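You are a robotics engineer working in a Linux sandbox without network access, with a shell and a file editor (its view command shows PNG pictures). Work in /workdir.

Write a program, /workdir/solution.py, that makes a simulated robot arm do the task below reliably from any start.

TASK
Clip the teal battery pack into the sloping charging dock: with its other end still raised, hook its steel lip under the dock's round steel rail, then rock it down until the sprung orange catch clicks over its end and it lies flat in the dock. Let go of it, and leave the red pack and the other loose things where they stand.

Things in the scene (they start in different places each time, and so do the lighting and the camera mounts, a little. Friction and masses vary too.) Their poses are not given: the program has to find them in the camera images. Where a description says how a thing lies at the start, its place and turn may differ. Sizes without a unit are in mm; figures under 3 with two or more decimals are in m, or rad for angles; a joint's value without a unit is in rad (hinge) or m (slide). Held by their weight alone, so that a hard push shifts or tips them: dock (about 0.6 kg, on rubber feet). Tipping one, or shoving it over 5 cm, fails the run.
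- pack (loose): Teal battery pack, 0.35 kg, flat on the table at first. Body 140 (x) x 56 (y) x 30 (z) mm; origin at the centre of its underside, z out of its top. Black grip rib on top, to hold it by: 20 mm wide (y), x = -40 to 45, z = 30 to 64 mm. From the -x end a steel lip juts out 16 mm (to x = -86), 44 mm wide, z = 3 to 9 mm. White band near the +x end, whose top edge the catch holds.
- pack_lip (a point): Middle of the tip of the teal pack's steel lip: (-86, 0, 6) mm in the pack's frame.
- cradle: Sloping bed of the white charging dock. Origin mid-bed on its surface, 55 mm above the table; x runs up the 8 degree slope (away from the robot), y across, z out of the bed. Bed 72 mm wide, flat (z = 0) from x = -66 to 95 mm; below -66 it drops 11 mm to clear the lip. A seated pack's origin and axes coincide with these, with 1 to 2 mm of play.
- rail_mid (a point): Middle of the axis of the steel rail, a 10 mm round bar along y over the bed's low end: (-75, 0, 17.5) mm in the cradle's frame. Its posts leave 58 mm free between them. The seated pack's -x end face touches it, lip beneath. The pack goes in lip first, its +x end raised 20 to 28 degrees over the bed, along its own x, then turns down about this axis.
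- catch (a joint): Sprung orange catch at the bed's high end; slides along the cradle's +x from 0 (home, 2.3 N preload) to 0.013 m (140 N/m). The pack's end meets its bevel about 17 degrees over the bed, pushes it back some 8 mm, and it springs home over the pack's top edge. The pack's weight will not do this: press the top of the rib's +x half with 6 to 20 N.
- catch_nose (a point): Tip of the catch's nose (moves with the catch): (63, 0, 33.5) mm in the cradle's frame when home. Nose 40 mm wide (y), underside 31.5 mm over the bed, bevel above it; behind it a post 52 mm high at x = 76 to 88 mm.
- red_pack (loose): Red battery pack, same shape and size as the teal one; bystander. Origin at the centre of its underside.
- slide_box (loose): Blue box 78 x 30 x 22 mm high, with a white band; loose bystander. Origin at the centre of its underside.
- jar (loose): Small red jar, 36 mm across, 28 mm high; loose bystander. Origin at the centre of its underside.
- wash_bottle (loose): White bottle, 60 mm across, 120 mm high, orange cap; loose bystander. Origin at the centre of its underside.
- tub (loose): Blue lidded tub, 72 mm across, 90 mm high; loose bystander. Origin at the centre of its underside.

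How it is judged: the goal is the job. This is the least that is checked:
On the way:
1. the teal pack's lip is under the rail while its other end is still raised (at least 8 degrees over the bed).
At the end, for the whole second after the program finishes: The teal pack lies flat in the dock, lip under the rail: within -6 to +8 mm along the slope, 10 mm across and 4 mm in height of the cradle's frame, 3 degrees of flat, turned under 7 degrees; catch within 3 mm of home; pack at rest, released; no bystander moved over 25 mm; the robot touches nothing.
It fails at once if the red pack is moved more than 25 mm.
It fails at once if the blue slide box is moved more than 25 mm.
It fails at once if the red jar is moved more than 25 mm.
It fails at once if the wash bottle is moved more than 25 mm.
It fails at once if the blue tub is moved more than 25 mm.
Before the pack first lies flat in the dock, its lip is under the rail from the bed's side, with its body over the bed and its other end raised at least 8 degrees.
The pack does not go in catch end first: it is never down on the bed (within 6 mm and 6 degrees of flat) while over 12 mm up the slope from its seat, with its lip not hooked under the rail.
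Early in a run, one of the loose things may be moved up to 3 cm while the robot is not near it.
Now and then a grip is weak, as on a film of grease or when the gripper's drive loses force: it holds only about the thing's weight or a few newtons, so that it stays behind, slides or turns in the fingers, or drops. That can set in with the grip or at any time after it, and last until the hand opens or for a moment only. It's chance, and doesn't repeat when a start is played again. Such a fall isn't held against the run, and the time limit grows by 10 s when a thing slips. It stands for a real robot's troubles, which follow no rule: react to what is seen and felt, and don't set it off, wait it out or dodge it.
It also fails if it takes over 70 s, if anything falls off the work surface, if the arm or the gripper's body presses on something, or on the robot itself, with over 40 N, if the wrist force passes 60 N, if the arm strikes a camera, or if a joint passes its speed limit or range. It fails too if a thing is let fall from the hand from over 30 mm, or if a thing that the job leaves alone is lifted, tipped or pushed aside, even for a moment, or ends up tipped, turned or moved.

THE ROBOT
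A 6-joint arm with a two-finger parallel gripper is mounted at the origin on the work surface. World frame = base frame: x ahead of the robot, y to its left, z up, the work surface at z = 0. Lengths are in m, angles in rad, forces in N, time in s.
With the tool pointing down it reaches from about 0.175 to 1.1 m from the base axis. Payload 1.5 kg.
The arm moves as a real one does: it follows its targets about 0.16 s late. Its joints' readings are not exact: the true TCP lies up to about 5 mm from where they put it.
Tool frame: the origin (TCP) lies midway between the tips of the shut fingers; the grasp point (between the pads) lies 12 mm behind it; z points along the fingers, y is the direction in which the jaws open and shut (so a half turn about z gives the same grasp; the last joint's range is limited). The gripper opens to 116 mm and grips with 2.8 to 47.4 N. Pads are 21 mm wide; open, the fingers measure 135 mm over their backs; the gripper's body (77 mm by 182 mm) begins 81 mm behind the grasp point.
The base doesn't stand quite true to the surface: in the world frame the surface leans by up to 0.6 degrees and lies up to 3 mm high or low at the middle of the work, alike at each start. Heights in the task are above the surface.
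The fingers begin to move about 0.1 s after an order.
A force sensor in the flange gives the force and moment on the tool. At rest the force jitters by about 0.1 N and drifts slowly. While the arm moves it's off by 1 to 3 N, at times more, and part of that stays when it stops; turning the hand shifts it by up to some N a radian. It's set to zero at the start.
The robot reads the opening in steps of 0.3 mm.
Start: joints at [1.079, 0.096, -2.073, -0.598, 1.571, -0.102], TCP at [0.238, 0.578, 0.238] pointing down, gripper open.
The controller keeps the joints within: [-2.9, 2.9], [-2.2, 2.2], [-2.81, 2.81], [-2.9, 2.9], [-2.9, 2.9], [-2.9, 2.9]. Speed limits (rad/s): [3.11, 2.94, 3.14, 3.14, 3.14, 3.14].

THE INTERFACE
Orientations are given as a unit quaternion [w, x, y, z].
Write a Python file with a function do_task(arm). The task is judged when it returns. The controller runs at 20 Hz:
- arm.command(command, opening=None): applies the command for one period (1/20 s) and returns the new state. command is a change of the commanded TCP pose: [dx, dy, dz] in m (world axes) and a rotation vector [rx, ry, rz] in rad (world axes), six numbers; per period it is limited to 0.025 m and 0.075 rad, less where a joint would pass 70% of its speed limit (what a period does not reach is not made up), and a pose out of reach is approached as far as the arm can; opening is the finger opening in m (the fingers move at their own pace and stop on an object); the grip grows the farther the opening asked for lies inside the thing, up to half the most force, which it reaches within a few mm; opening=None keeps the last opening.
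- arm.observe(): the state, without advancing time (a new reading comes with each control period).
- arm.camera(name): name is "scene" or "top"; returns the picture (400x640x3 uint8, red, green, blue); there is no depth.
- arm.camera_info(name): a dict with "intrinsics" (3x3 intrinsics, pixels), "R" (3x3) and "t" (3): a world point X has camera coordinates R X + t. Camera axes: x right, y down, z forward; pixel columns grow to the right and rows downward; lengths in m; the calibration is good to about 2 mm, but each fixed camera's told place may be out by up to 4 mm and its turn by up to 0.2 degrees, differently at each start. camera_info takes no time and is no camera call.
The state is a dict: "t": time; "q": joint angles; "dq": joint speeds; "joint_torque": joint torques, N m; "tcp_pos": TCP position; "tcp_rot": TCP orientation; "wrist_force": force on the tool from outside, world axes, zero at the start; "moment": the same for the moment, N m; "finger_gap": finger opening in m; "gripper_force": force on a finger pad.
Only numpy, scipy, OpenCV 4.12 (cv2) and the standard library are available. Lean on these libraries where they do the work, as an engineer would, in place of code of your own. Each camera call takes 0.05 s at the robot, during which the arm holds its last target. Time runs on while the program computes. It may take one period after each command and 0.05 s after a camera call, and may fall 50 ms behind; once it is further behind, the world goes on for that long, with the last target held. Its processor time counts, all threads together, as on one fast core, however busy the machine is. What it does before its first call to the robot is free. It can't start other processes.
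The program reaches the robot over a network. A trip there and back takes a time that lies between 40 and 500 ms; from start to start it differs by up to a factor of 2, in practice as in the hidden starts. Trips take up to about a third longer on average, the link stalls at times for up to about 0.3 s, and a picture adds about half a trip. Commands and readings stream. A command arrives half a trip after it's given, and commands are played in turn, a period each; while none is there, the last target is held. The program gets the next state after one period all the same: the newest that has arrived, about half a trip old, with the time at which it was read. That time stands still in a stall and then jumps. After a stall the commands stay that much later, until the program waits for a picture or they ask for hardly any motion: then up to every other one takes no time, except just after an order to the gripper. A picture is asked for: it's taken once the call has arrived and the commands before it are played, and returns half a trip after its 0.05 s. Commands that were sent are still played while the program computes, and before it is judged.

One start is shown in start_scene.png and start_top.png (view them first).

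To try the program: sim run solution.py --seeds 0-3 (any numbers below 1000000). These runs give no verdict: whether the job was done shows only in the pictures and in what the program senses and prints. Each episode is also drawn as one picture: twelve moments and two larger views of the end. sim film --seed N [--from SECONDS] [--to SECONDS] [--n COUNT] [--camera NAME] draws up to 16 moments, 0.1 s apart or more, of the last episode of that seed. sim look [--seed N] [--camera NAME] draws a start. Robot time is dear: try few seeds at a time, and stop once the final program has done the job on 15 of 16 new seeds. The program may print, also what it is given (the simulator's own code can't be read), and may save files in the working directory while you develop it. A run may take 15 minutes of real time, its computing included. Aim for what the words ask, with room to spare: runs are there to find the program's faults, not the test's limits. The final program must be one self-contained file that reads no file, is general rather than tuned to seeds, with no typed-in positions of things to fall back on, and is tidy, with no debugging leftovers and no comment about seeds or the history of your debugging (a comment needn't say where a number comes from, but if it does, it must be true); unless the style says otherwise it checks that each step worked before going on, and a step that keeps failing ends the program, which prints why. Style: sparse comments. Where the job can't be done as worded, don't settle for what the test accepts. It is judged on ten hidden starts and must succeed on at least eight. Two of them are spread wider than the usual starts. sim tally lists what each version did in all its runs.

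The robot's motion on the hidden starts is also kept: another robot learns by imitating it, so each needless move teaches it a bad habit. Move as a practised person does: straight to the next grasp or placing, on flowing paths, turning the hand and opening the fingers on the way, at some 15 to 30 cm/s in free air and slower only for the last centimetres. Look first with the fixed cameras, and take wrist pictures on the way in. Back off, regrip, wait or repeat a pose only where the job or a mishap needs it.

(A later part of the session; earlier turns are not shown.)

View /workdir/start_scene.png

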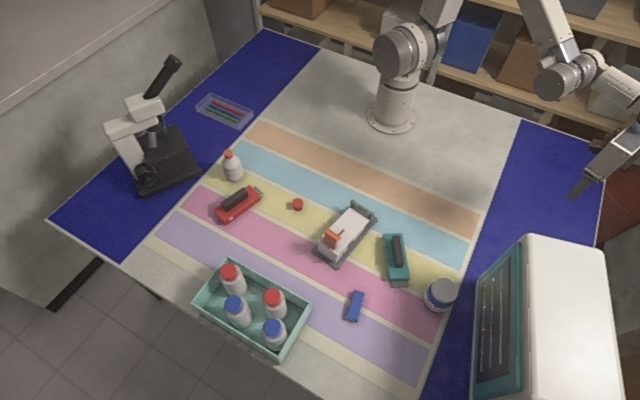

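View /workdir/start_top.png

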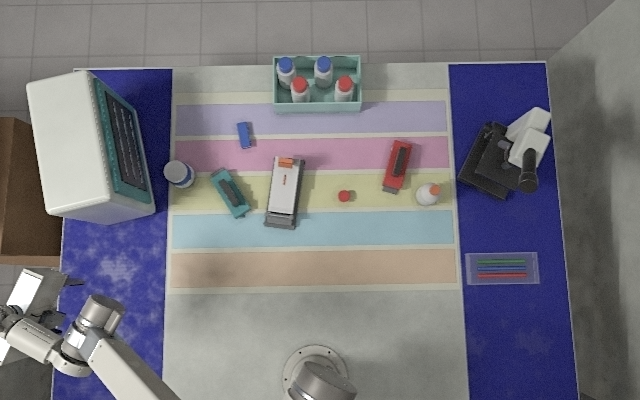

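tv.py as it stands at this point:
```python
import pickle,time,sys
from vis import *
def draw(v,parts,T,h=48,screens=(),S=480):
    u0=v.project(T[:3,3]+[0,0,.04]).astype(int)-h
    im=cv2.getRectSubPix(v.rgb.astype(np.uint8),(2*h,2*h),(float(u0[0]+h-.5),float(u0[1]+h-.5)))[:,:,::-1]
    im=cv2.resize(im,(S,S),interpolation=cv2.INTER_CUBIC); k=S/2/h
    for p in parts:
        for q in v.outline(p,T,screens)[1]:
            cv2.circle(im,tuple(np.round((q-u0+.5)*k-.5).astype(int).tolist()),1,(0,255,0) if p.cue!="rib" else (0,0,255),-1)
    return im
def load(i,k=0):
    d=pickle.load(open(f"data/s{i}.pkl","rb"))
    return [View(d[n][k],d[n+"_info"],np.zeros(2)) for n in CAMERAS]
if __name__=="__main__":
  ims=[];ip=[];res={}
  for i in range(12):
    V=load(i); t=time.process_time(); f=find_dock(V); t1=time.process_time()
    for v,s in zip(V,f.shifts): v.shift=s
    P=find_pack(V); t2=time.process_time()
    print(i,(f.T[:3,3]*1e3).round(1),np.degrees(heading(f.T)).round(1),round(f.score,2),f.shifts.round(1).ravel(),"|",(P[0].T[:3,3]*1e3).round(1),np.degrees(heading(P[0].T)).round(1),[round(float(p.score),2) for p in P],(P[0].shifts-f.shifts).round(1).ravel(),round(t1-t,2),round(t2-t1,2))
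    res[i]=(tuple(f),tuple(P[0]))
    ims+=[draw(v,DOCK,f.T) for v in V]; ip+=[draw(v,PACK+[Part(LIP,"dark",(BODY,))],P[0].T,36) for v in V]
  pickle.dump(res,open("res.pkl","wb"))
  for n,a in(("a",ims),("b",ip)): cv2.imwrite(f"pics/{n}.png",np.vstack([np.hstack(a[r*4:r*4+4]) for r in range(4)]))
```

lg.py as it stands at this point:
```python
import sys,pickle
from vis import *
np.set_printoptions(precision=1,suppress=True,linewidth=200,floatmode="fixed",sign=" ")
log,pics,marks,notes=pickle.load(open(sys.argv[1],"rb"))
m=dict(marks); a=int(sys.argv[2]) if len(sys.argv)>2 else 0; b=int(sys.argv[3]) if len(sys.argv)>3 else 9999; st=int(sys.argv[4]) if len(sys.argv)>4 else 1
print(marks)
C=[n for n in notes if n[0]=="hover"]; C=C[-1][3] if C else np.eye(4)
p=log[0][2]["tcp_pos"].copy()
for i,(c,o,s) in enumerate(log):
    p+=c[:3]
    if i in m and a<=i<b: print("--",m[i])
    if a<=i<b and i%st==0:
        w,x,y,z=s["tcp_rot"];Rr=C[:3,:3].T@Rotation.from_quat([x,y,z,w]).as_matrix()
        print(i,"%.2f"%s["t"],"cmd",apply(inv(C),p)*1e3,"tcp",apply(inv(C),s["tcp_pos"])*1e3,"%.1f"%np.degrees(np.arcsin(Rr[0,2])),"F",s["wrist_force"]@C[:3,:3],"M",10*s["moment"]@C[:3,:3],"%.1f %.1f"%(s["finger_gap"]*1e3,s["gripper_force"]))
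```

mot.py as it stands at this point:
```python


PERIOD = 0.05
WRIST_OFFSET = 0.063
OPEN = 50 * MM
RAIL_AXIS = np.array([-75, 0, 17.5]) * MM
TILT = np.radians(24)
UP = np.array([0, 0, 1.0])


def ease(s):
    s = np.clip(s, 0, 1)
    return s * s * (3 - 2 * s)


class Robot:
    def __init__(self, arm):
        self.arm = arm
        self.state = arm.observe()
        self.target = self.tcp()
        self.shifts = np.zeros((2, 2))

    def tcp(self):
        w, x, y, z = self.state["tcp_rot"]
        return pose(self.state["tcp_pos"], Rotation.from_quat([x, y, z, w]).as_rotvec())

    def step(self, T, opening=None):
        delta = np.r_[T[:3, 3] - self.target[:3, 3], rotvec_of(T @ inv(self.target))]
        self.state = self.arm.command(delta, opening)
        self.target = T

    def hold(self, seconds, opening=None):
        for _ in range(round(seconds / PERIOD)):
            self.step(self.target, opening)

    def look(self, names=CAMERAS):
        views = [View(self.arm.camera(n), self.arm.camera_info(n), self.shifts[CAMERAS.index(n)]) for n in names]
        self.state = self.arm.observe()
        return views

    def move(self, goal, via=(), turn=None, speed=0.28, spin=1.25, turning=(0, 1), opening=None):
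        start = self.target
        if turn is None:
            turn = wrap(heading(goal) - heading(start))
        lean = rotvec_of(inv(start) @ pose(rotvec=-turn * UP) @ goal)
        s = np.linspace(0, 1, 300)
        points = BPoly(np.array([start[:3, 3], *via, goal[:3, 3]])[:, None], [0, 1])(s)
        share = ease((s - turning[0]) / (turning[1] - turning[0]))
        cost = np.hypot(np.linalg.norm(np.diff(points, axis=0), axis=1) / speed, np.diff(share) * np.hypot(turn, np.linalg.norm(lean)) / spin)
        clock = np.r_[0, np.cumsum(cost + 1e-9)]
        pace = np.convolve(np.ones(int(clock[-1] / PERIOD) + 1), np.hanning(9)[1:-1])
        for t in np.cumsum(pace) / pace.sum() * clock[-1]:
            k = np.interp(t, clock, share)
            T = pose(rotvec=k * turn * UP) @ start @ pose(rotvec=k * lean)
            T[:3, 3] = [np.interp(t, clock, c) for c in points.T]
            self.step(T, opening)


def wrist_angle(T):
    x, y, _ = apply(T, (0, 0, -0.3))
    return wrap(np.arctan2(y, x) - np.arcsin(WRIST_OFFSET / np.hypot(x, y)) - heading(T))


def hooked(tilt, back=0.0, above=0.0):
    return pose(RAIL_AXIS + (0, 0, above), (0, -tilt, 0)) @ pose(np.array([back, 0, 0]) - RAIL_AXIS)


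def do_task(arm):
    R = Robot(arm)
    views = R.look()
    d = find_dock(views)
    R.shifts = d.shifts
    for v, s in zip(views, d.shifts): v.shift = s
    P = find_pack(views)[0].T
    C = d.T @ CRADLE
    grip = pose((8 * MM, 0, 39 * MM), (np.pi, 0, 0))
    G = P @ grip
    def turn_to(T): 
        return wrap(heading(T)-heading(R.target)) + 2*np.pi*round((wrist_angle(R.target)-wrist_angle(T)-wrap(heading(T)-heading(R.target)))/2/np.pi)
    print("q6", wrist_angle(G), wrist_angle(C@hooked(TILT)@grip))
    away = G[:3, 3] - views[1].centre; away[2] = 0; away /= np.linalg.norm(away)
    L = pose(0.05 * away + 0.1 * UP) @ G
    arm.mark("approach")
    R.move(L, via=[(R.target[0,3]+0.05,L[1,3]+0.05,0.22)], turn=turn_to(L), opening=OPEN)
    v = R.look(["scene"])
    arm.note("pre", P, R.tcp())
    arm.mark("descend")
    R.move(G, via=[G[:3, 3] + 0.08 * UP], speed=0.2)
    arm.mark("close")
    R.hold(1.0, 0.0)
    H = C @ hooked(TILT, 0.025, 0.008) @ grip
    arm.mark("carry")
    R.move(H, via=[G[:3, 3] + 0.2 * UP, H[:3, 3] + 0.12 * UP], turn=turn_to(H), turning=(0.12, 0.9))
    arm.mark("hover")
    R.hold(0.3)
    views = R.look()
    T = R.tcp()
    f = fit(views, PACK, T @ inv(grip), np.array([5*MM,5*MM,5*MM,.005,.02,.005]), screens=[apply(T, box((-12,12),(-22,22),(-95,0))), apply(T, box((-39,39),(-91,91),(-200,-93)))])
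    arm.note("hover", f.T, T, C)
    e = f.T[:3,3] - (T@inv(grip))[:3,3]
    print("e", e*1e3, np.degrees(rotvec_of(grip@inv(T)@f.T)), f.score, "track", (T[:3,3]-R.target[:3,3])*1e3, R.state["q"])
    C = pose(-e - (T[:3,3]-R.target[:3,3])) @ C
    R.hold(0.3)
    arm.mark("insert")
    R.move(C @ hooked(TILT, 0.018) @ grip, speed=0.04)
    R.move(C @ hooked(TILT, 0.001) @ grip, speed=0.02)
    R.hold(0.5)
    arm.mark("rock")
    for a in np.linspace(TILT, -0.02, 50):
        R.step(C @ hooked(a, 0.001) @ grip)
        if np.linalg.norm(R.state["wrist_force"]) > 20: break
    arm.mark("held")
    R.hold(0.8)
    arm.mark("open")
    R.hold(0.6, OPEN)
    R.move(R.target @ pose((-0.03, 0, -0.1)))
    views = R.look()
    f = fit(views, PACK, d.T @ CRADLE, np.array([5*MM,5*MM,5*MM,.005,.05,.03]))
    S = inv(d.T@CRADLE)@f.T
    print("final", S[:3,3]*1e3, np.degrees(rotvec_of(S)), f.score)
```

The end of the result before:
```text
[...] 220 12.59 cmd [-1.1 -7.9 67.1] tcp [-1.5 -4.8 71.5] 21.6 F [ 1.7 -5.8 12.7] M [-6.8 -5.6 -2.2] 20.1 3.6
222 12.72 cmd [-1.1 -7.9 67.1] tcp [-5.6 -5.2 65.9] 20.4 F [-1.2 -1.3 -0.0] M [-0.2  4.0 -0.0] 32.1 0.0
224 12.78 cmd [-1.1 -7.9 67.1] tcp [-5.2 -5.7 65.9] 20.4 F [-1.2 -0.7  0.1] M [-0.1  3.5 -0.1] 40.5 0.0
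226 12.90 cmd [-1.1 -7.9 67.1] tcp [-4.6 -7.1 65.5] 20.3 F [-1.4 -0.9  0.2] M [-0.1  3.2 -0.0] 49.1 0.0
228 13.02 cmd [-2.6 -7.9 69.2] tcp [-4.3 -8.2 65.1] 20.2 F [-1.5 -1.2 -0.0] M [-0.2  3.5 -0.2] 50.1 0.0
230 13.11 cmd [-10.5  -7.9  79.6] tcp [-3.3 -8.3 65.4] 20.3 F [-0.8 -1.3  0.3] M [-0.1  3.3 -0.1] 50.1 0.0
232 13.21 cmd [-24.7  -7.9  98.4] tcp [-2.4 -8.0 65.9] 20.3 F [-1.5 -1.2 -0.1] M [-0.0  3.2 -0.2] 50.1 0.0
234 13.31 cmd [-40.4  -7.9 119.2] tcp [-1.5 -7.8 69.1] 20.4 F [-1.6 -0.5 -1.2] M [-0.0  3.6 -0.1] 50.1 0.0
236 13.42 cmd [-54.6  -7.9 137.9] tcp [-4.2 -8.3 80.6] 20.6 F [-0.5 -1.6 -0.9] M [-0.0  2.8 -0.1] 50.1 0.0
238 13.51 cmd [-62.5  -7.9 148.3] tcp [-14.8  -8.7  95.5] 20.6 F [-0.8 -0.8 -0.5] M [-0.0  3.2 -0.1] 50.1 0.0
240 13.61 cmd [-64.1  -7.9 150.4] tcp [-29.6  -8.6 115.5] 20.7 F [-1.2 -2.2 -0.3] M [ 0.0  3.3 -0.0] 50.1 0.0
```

```bash
cd /workdir; cat > hv.py <<'E'
from tv import *
log,pics,marks,notes=pickle.load(open(sys.argv[1],"rb"))
V=[View(p[1],p[2],np.zeros(2)) for p in pics]
d=find_dock(V[:2])
for v,p in zip(V,pics): v.shift=d.shifts[CAMERAS.index(p[0])]
_,P,T,C=[n for n in notes if n[0]=="hover"][0]
scr=[apply(T, box((-12,12),(-22,22),(-95,0))), apply(T, box((-39,39),(-91,91),(-200,-93)))]
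ims=[draw(V[2],PACK,notes[0][1],48,(),640),draw(V[3],PACK,P,48,scr,640),draw(V[4],PACK,P,48,scr,640),draw(V[4],DOCK,d.T,48,scr,640),draw(V[5],DOCK,d.T,48,(),640),draw(V[6],DOCK,d.T,48,(),640)]
cv2.imwrite("pics/h.png",np.vstack([np.hstack(ims[:3]),np.hstack(ims[3:])]))
E
python3 hv.py logs/13538_3175.pkl; python3 lg.py logs/13538_3175.pkl 84 98; sim film --seed 3 --from 0 --to 5.87 --n 12 --camera top
```

View /workdir/pics/h.png

```text
[(0, 'approach'), (58, 'descend'), (76, 'close'), (96, 'carry'), (132, 'hover'), (144, 'insert'), (191, 'rock'), (199, 'held'), (215, 'open')]
84 5.24 cmd [ -39.6 -191.2  -10.6] tcp [ -38.9 -191.8   -9.1] -7.9 F [-0.8 -1.3  0.3] M [ 0.0 -0.2 -0.3] 32.8 0.0
85 5.30 cmd [ -39.6 -191.2  -10.6] tcp [ -38.9 -191.4   -9.1] -7.8 F [-0.9 -1.0  0.2] M [-0.0 -0.2 -0.2] 25.0 0.0
86 5.33 cmd [ -39.6 -191.2  -10.6] tcp [ -38.7 -191.3   -9.0] -7.8 F [-0.1 -1.2  0.3] M [-0.0 -0.9 -0.2] 20.7 0.2
87 5.37 cmd [ -39.6 -191.2  -10.6] tcp [ -38.7 -191.0   -9.0] -7.8 F [-1.3 -1.7 -0.6] M [-0.7  0.2 -0.1] 19.8 23.6
88 5.45 cmd [ -39.6 -191.2  -10.6] tcp [ -38.8 -190.7   -9.0] -7.8 F [-0.9 -1.6 -1.3] M [-0.5 -0.1 -0.1] 19.8 23.6
89 5.47 cmd [ -39.6 -191.2  -10.6] tcp [ -38.8 -190.7   -9.0] -7.8 F [-0.9 -1.5 -1.1] M [-0.4 -0.1 -0.1] 19.8 23.6
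90 5.53 cmd [ -39.6 -191.2  -10.6] tcp [ -38.8 -190.6   -9.0] -7.8 F [-1.3 -1.4 -1.0] M [-0.4 -0.2 -0.1] 19.8 23.6
91 5.60 cmd [ -39.6 -191.2  -10.6] tcp [ -38.8 -190.6   -9.0] -7.8 F [-1.3 -1.5 -0.6] M [-0.5  0.1 -0.1] 19.8 23.6
92 5.63 cmd [ -39.6 -191.2  -10.6] tcp [ -38.8 -190.6   -9.0] -7.8 F [-2.2 -2.0  5.4] M [-1.0  3.3 -0.1] 19.8 23.6
93 5.68 cmd [ -39.6 -191.2  -10.6] tcp [ -38.7 -190.5   -9.0] -7.8 F [-1.7 -2.0  4.9] M [-0.6  3.4 -0.2] 19.8 23.6
94 5.75 cmd [ -39.6 -191.2  -10.6] tcp [ -38.6 -190.5   -9.0] -7.8 F [-1.8 -2.3  7.1] M [-0.8  4.4 -0.2] 19.8 23.6
95 5.80 cmd [ -39.6 -191.2  -10.6] tcp [ -38.5 -190.5   -9.0] -7.8 F [-1.8 -2.1  7.7] M [-0.9  4.7 -0.2] 19.8 23.6
-- carry
96 5.85 cmd [ -39.6 -191.2  -10.1] tcp [ -38.5 -190.5   -9.0] -7.8 F [-1.9 -2.3  7.7] M [-1.0  4.8 -0.2] 19.8 23.6
97 5.89 cmd [ -39.2 -191.2   -7.8] tcp [ -38.5 -190.5   -9.0] -7.8 F [-2.0 -2.0  8.0] M [-0.9  4.7 -0.1] 19.8 23.6
picture: /workdir/pics/part_0_3.png
```

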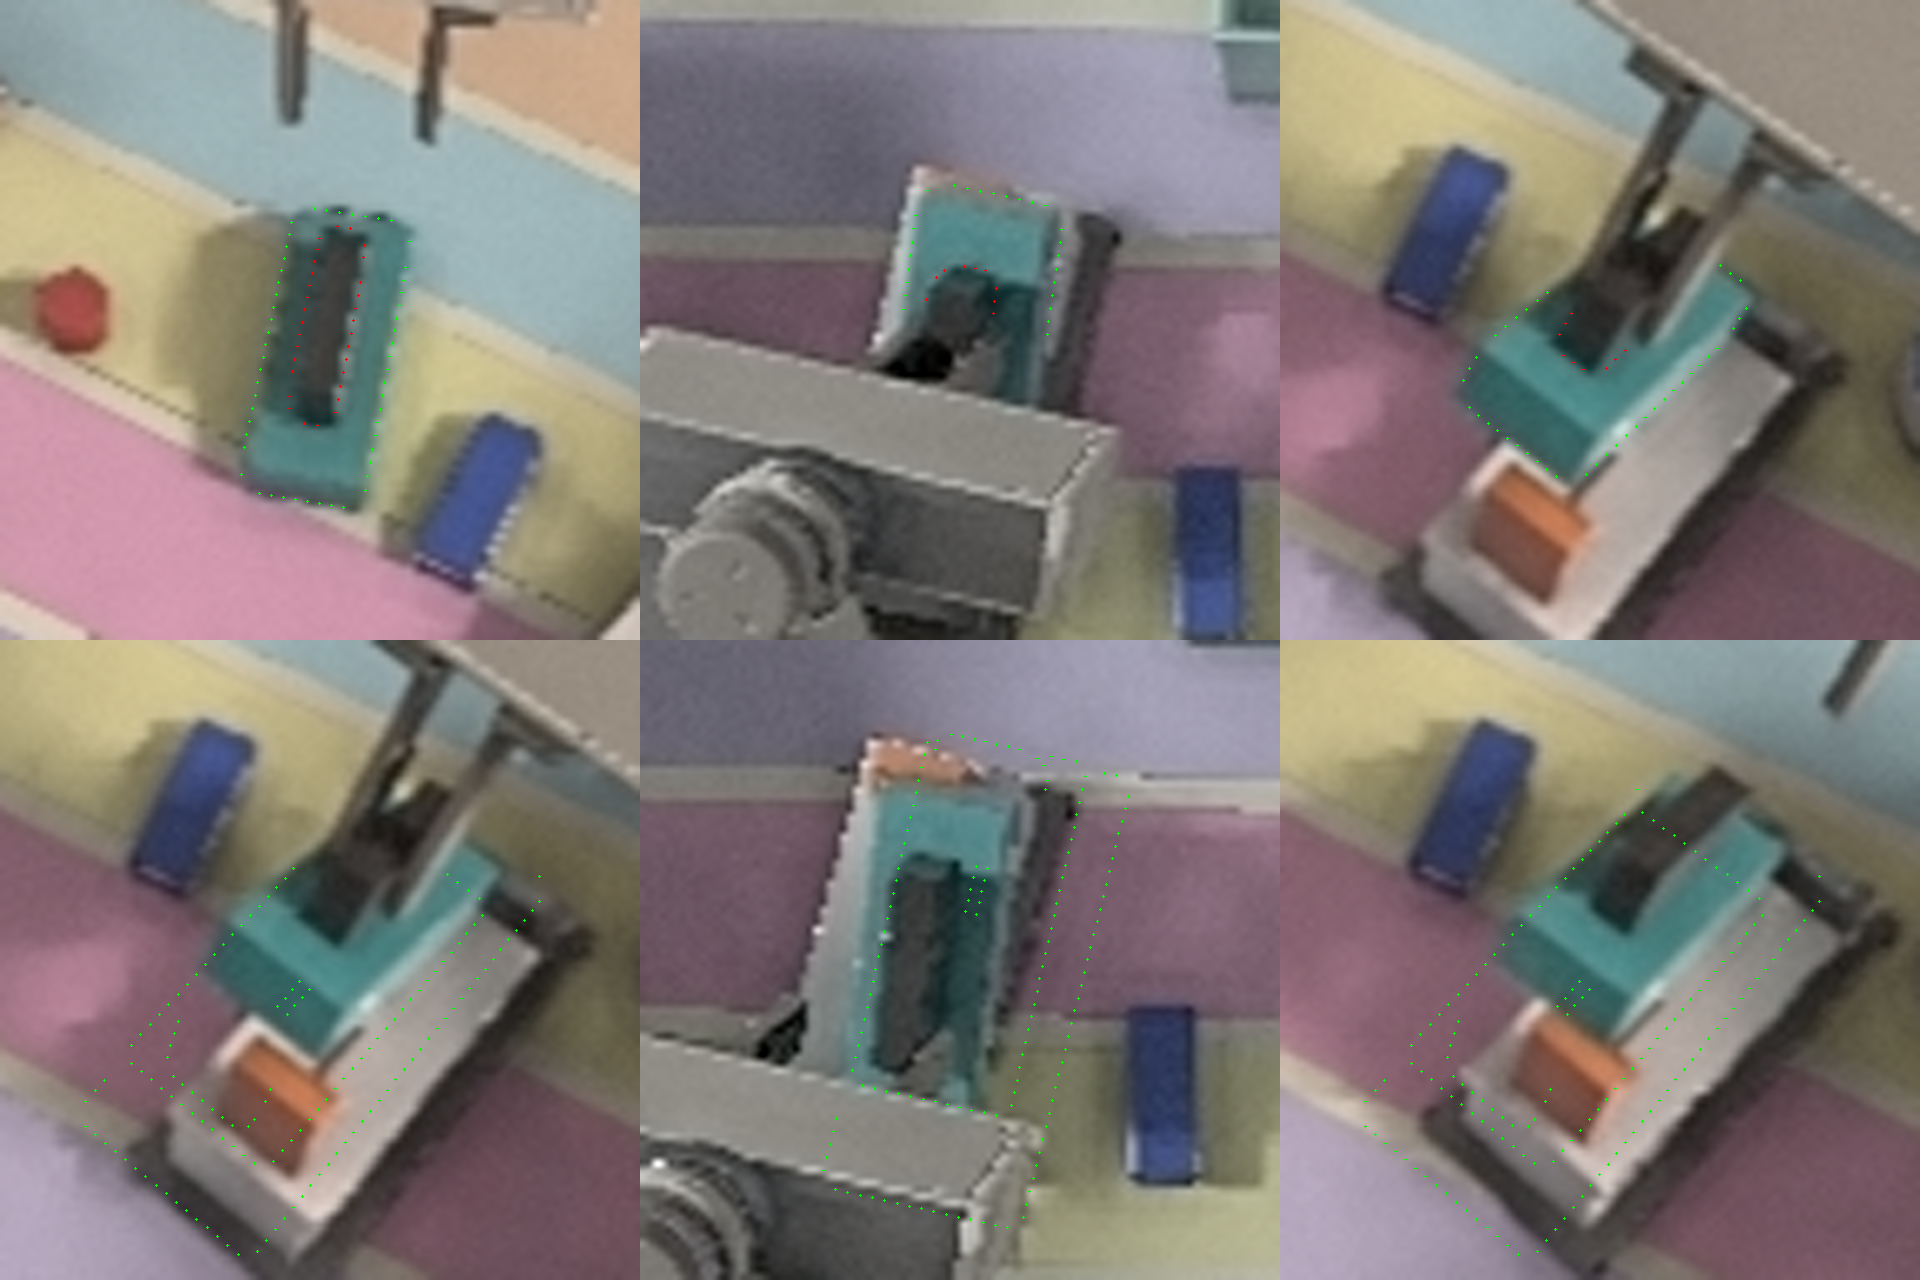

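View /workdir/pics/part_0_3.png

```bash
cd /workdir; sim film --seed 2 --from 0 --to 4.4 --n 12 --camera top
```

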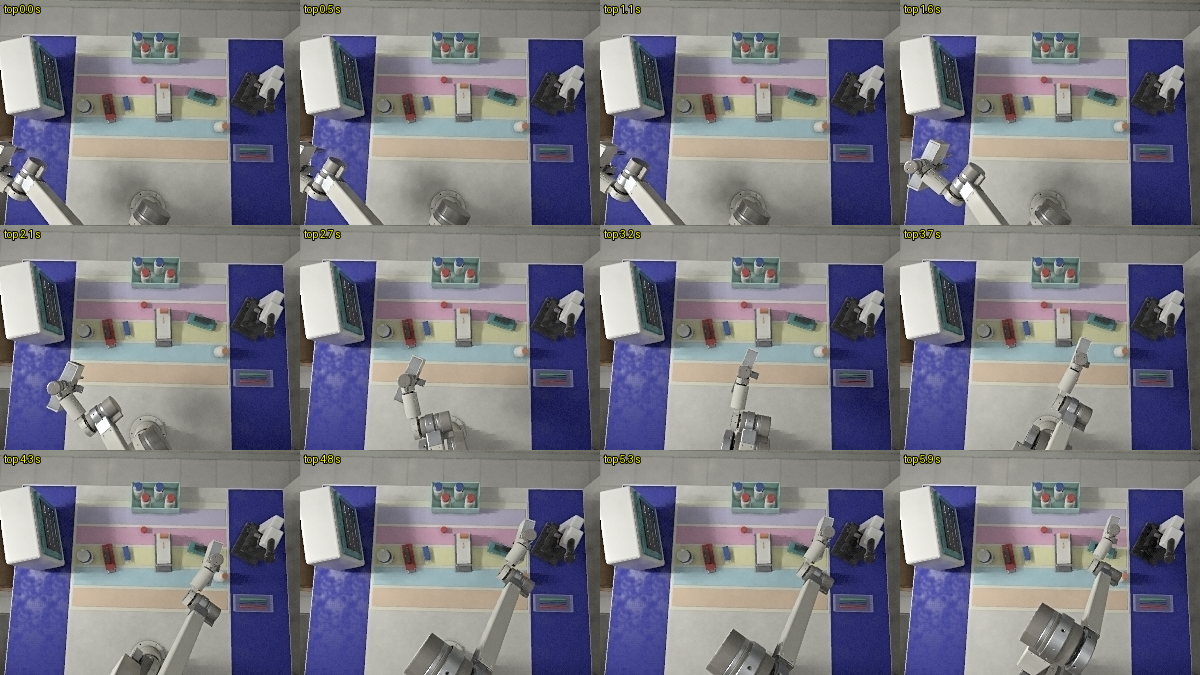

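```text
picture: /workdir/pics/part_1_2.png
```

View /workdir/pics/part_1_2.png

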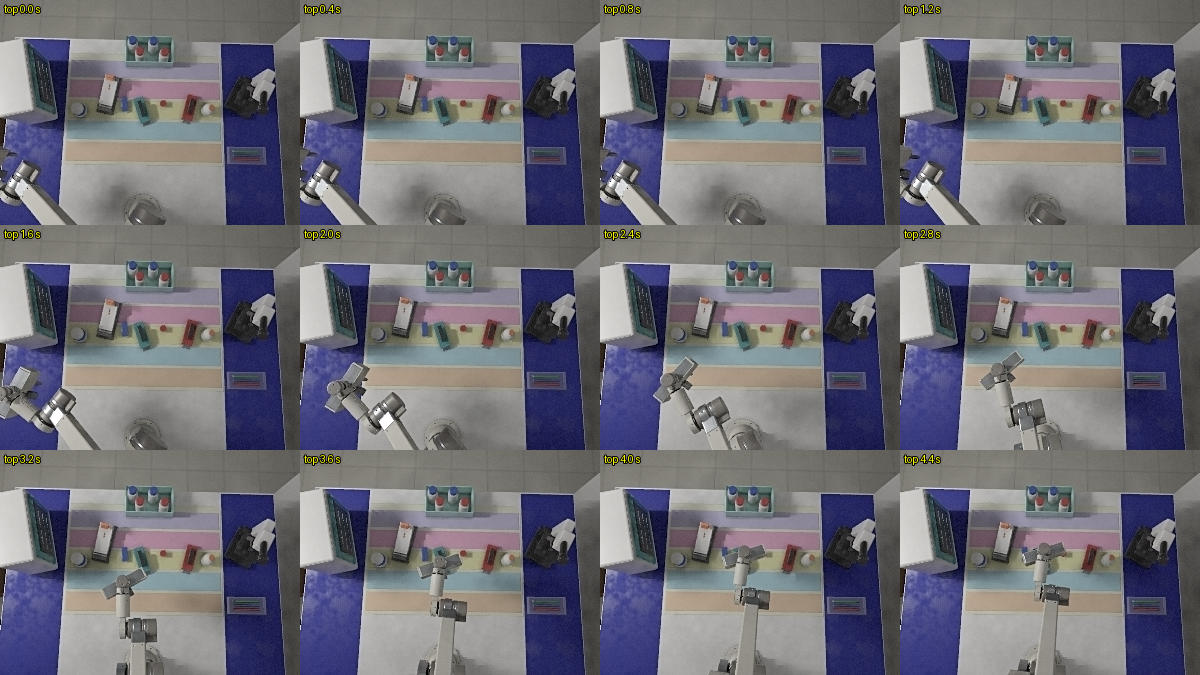

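```bash
cd /workdir; sim film --seed 3 --from 0 --to 3.6 --n 2 --camera top; sim film --seed 3 --from 5.5 --to 5.87 --n 4 --camera scene; python3 -c "
import cv2,glob
for f in sorted(glob.glob('pics/part_*_3.png')): print(f,cv2.imread(f).shape)"
```

```text
picture: /workdir/pics/part_2_3.png
picture: /workdir/pics/part_3_3.png
pics/part_0_3.png (675, 1200, 3)
pics/part_2_3.png (450, 1200, 3)
pics/part_3_3.png (900, 1200, 3)
```

View /workdir/pics/part_2_3.png

View /workdir/pics/part_3_3.png

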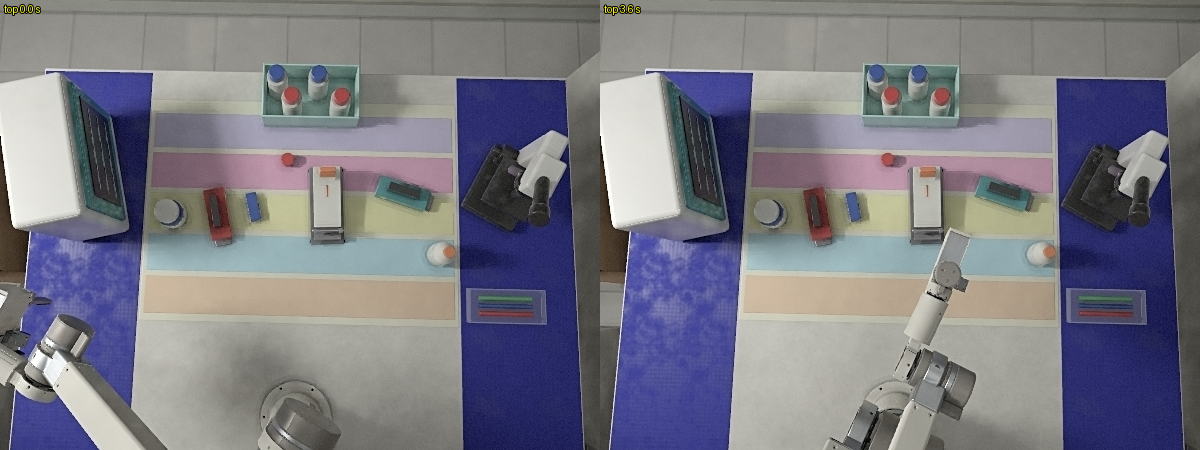

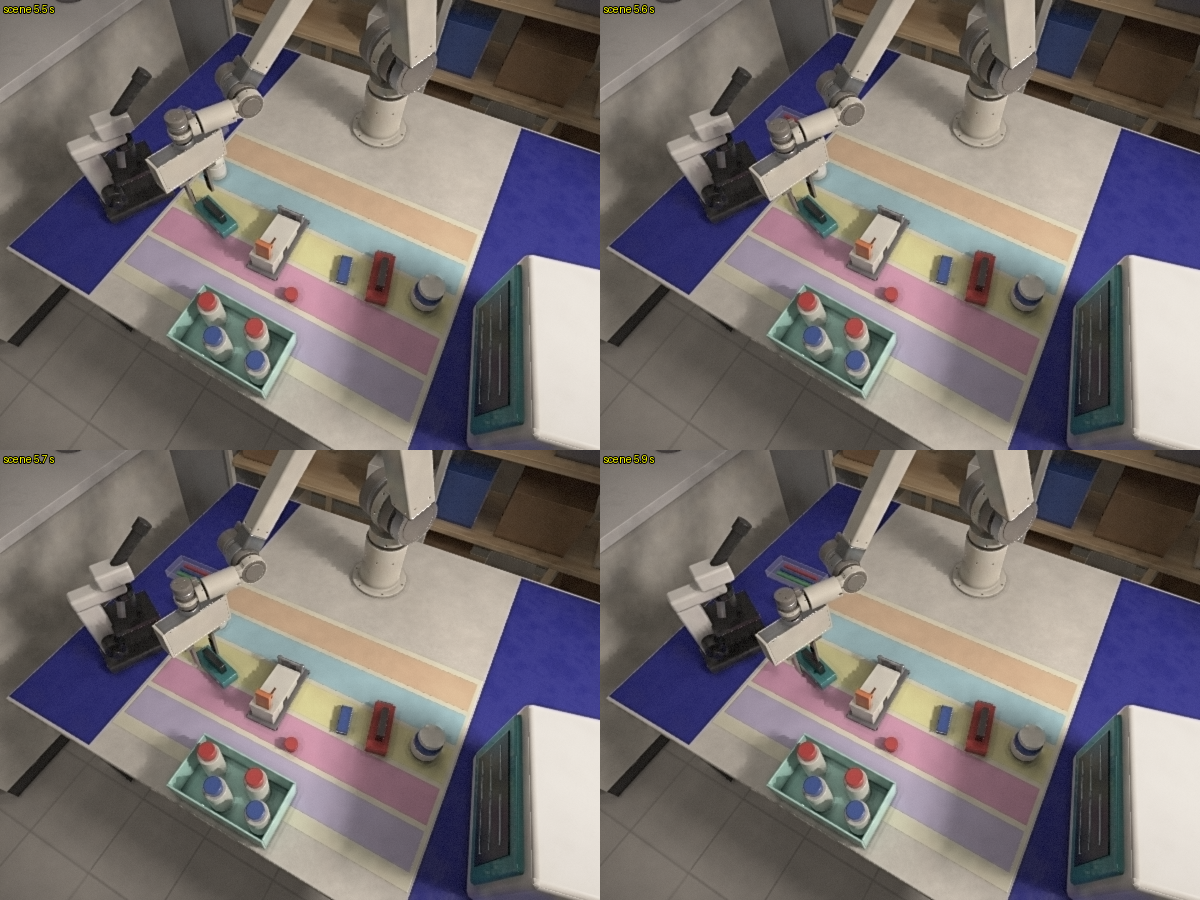

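```bash
cd /workdir; python3 - <<'E'
s=open("mot.py").read()
s=s.replace('''    R.move(G, via=[G[:3, 3] + 0.08 * UP], speed=0.2)
''','''    R.move(pose(0.035*UP)@G, via=[G[:3, 3] + 0.09 * UP], speed=0.2)
    R.hold(0.5); R.look(); print(G, R.tcp(), R.state["q"]); return
''')
open("mot_b.py","w").write(s)
E
cat vis.py mot_b.py wrap.py > t.py; sim run t.py --seeds 3
```

```text
seed 3: ran (8.08 s, 0.17 s of it while the program computed)
  peaks (forces smoothed over 0.04 s; joint_speed as a share of its limit): {'wrist_N': 1.24, 'joint_speed': 0.29}
  printed:
    q6 -1.7923135896210969 -0.4015199117441388
    [[ 0.29  0.96 -0.    0.6 ]
     [ 0.96 -0.29  0.   -0.27]
     [ 0.   -0.   -1.    0.04]
     [ 0.    0.    0.    1.  ]] [[ 0.29  0.96  0.    0.6 ]
     [ 0.96 -0.29  0.   -0.27]
     [ 0.    0.   -1.    0.08]
     [ 0.    0.    0.    1.  ]] [-0.52  0.43 -2.08 -0.94  1.57 -1.79]
    logs/13621_6065.pkl
seed 3 drawn, picture: /workdir/pics/film_15_3.png
1 run
```

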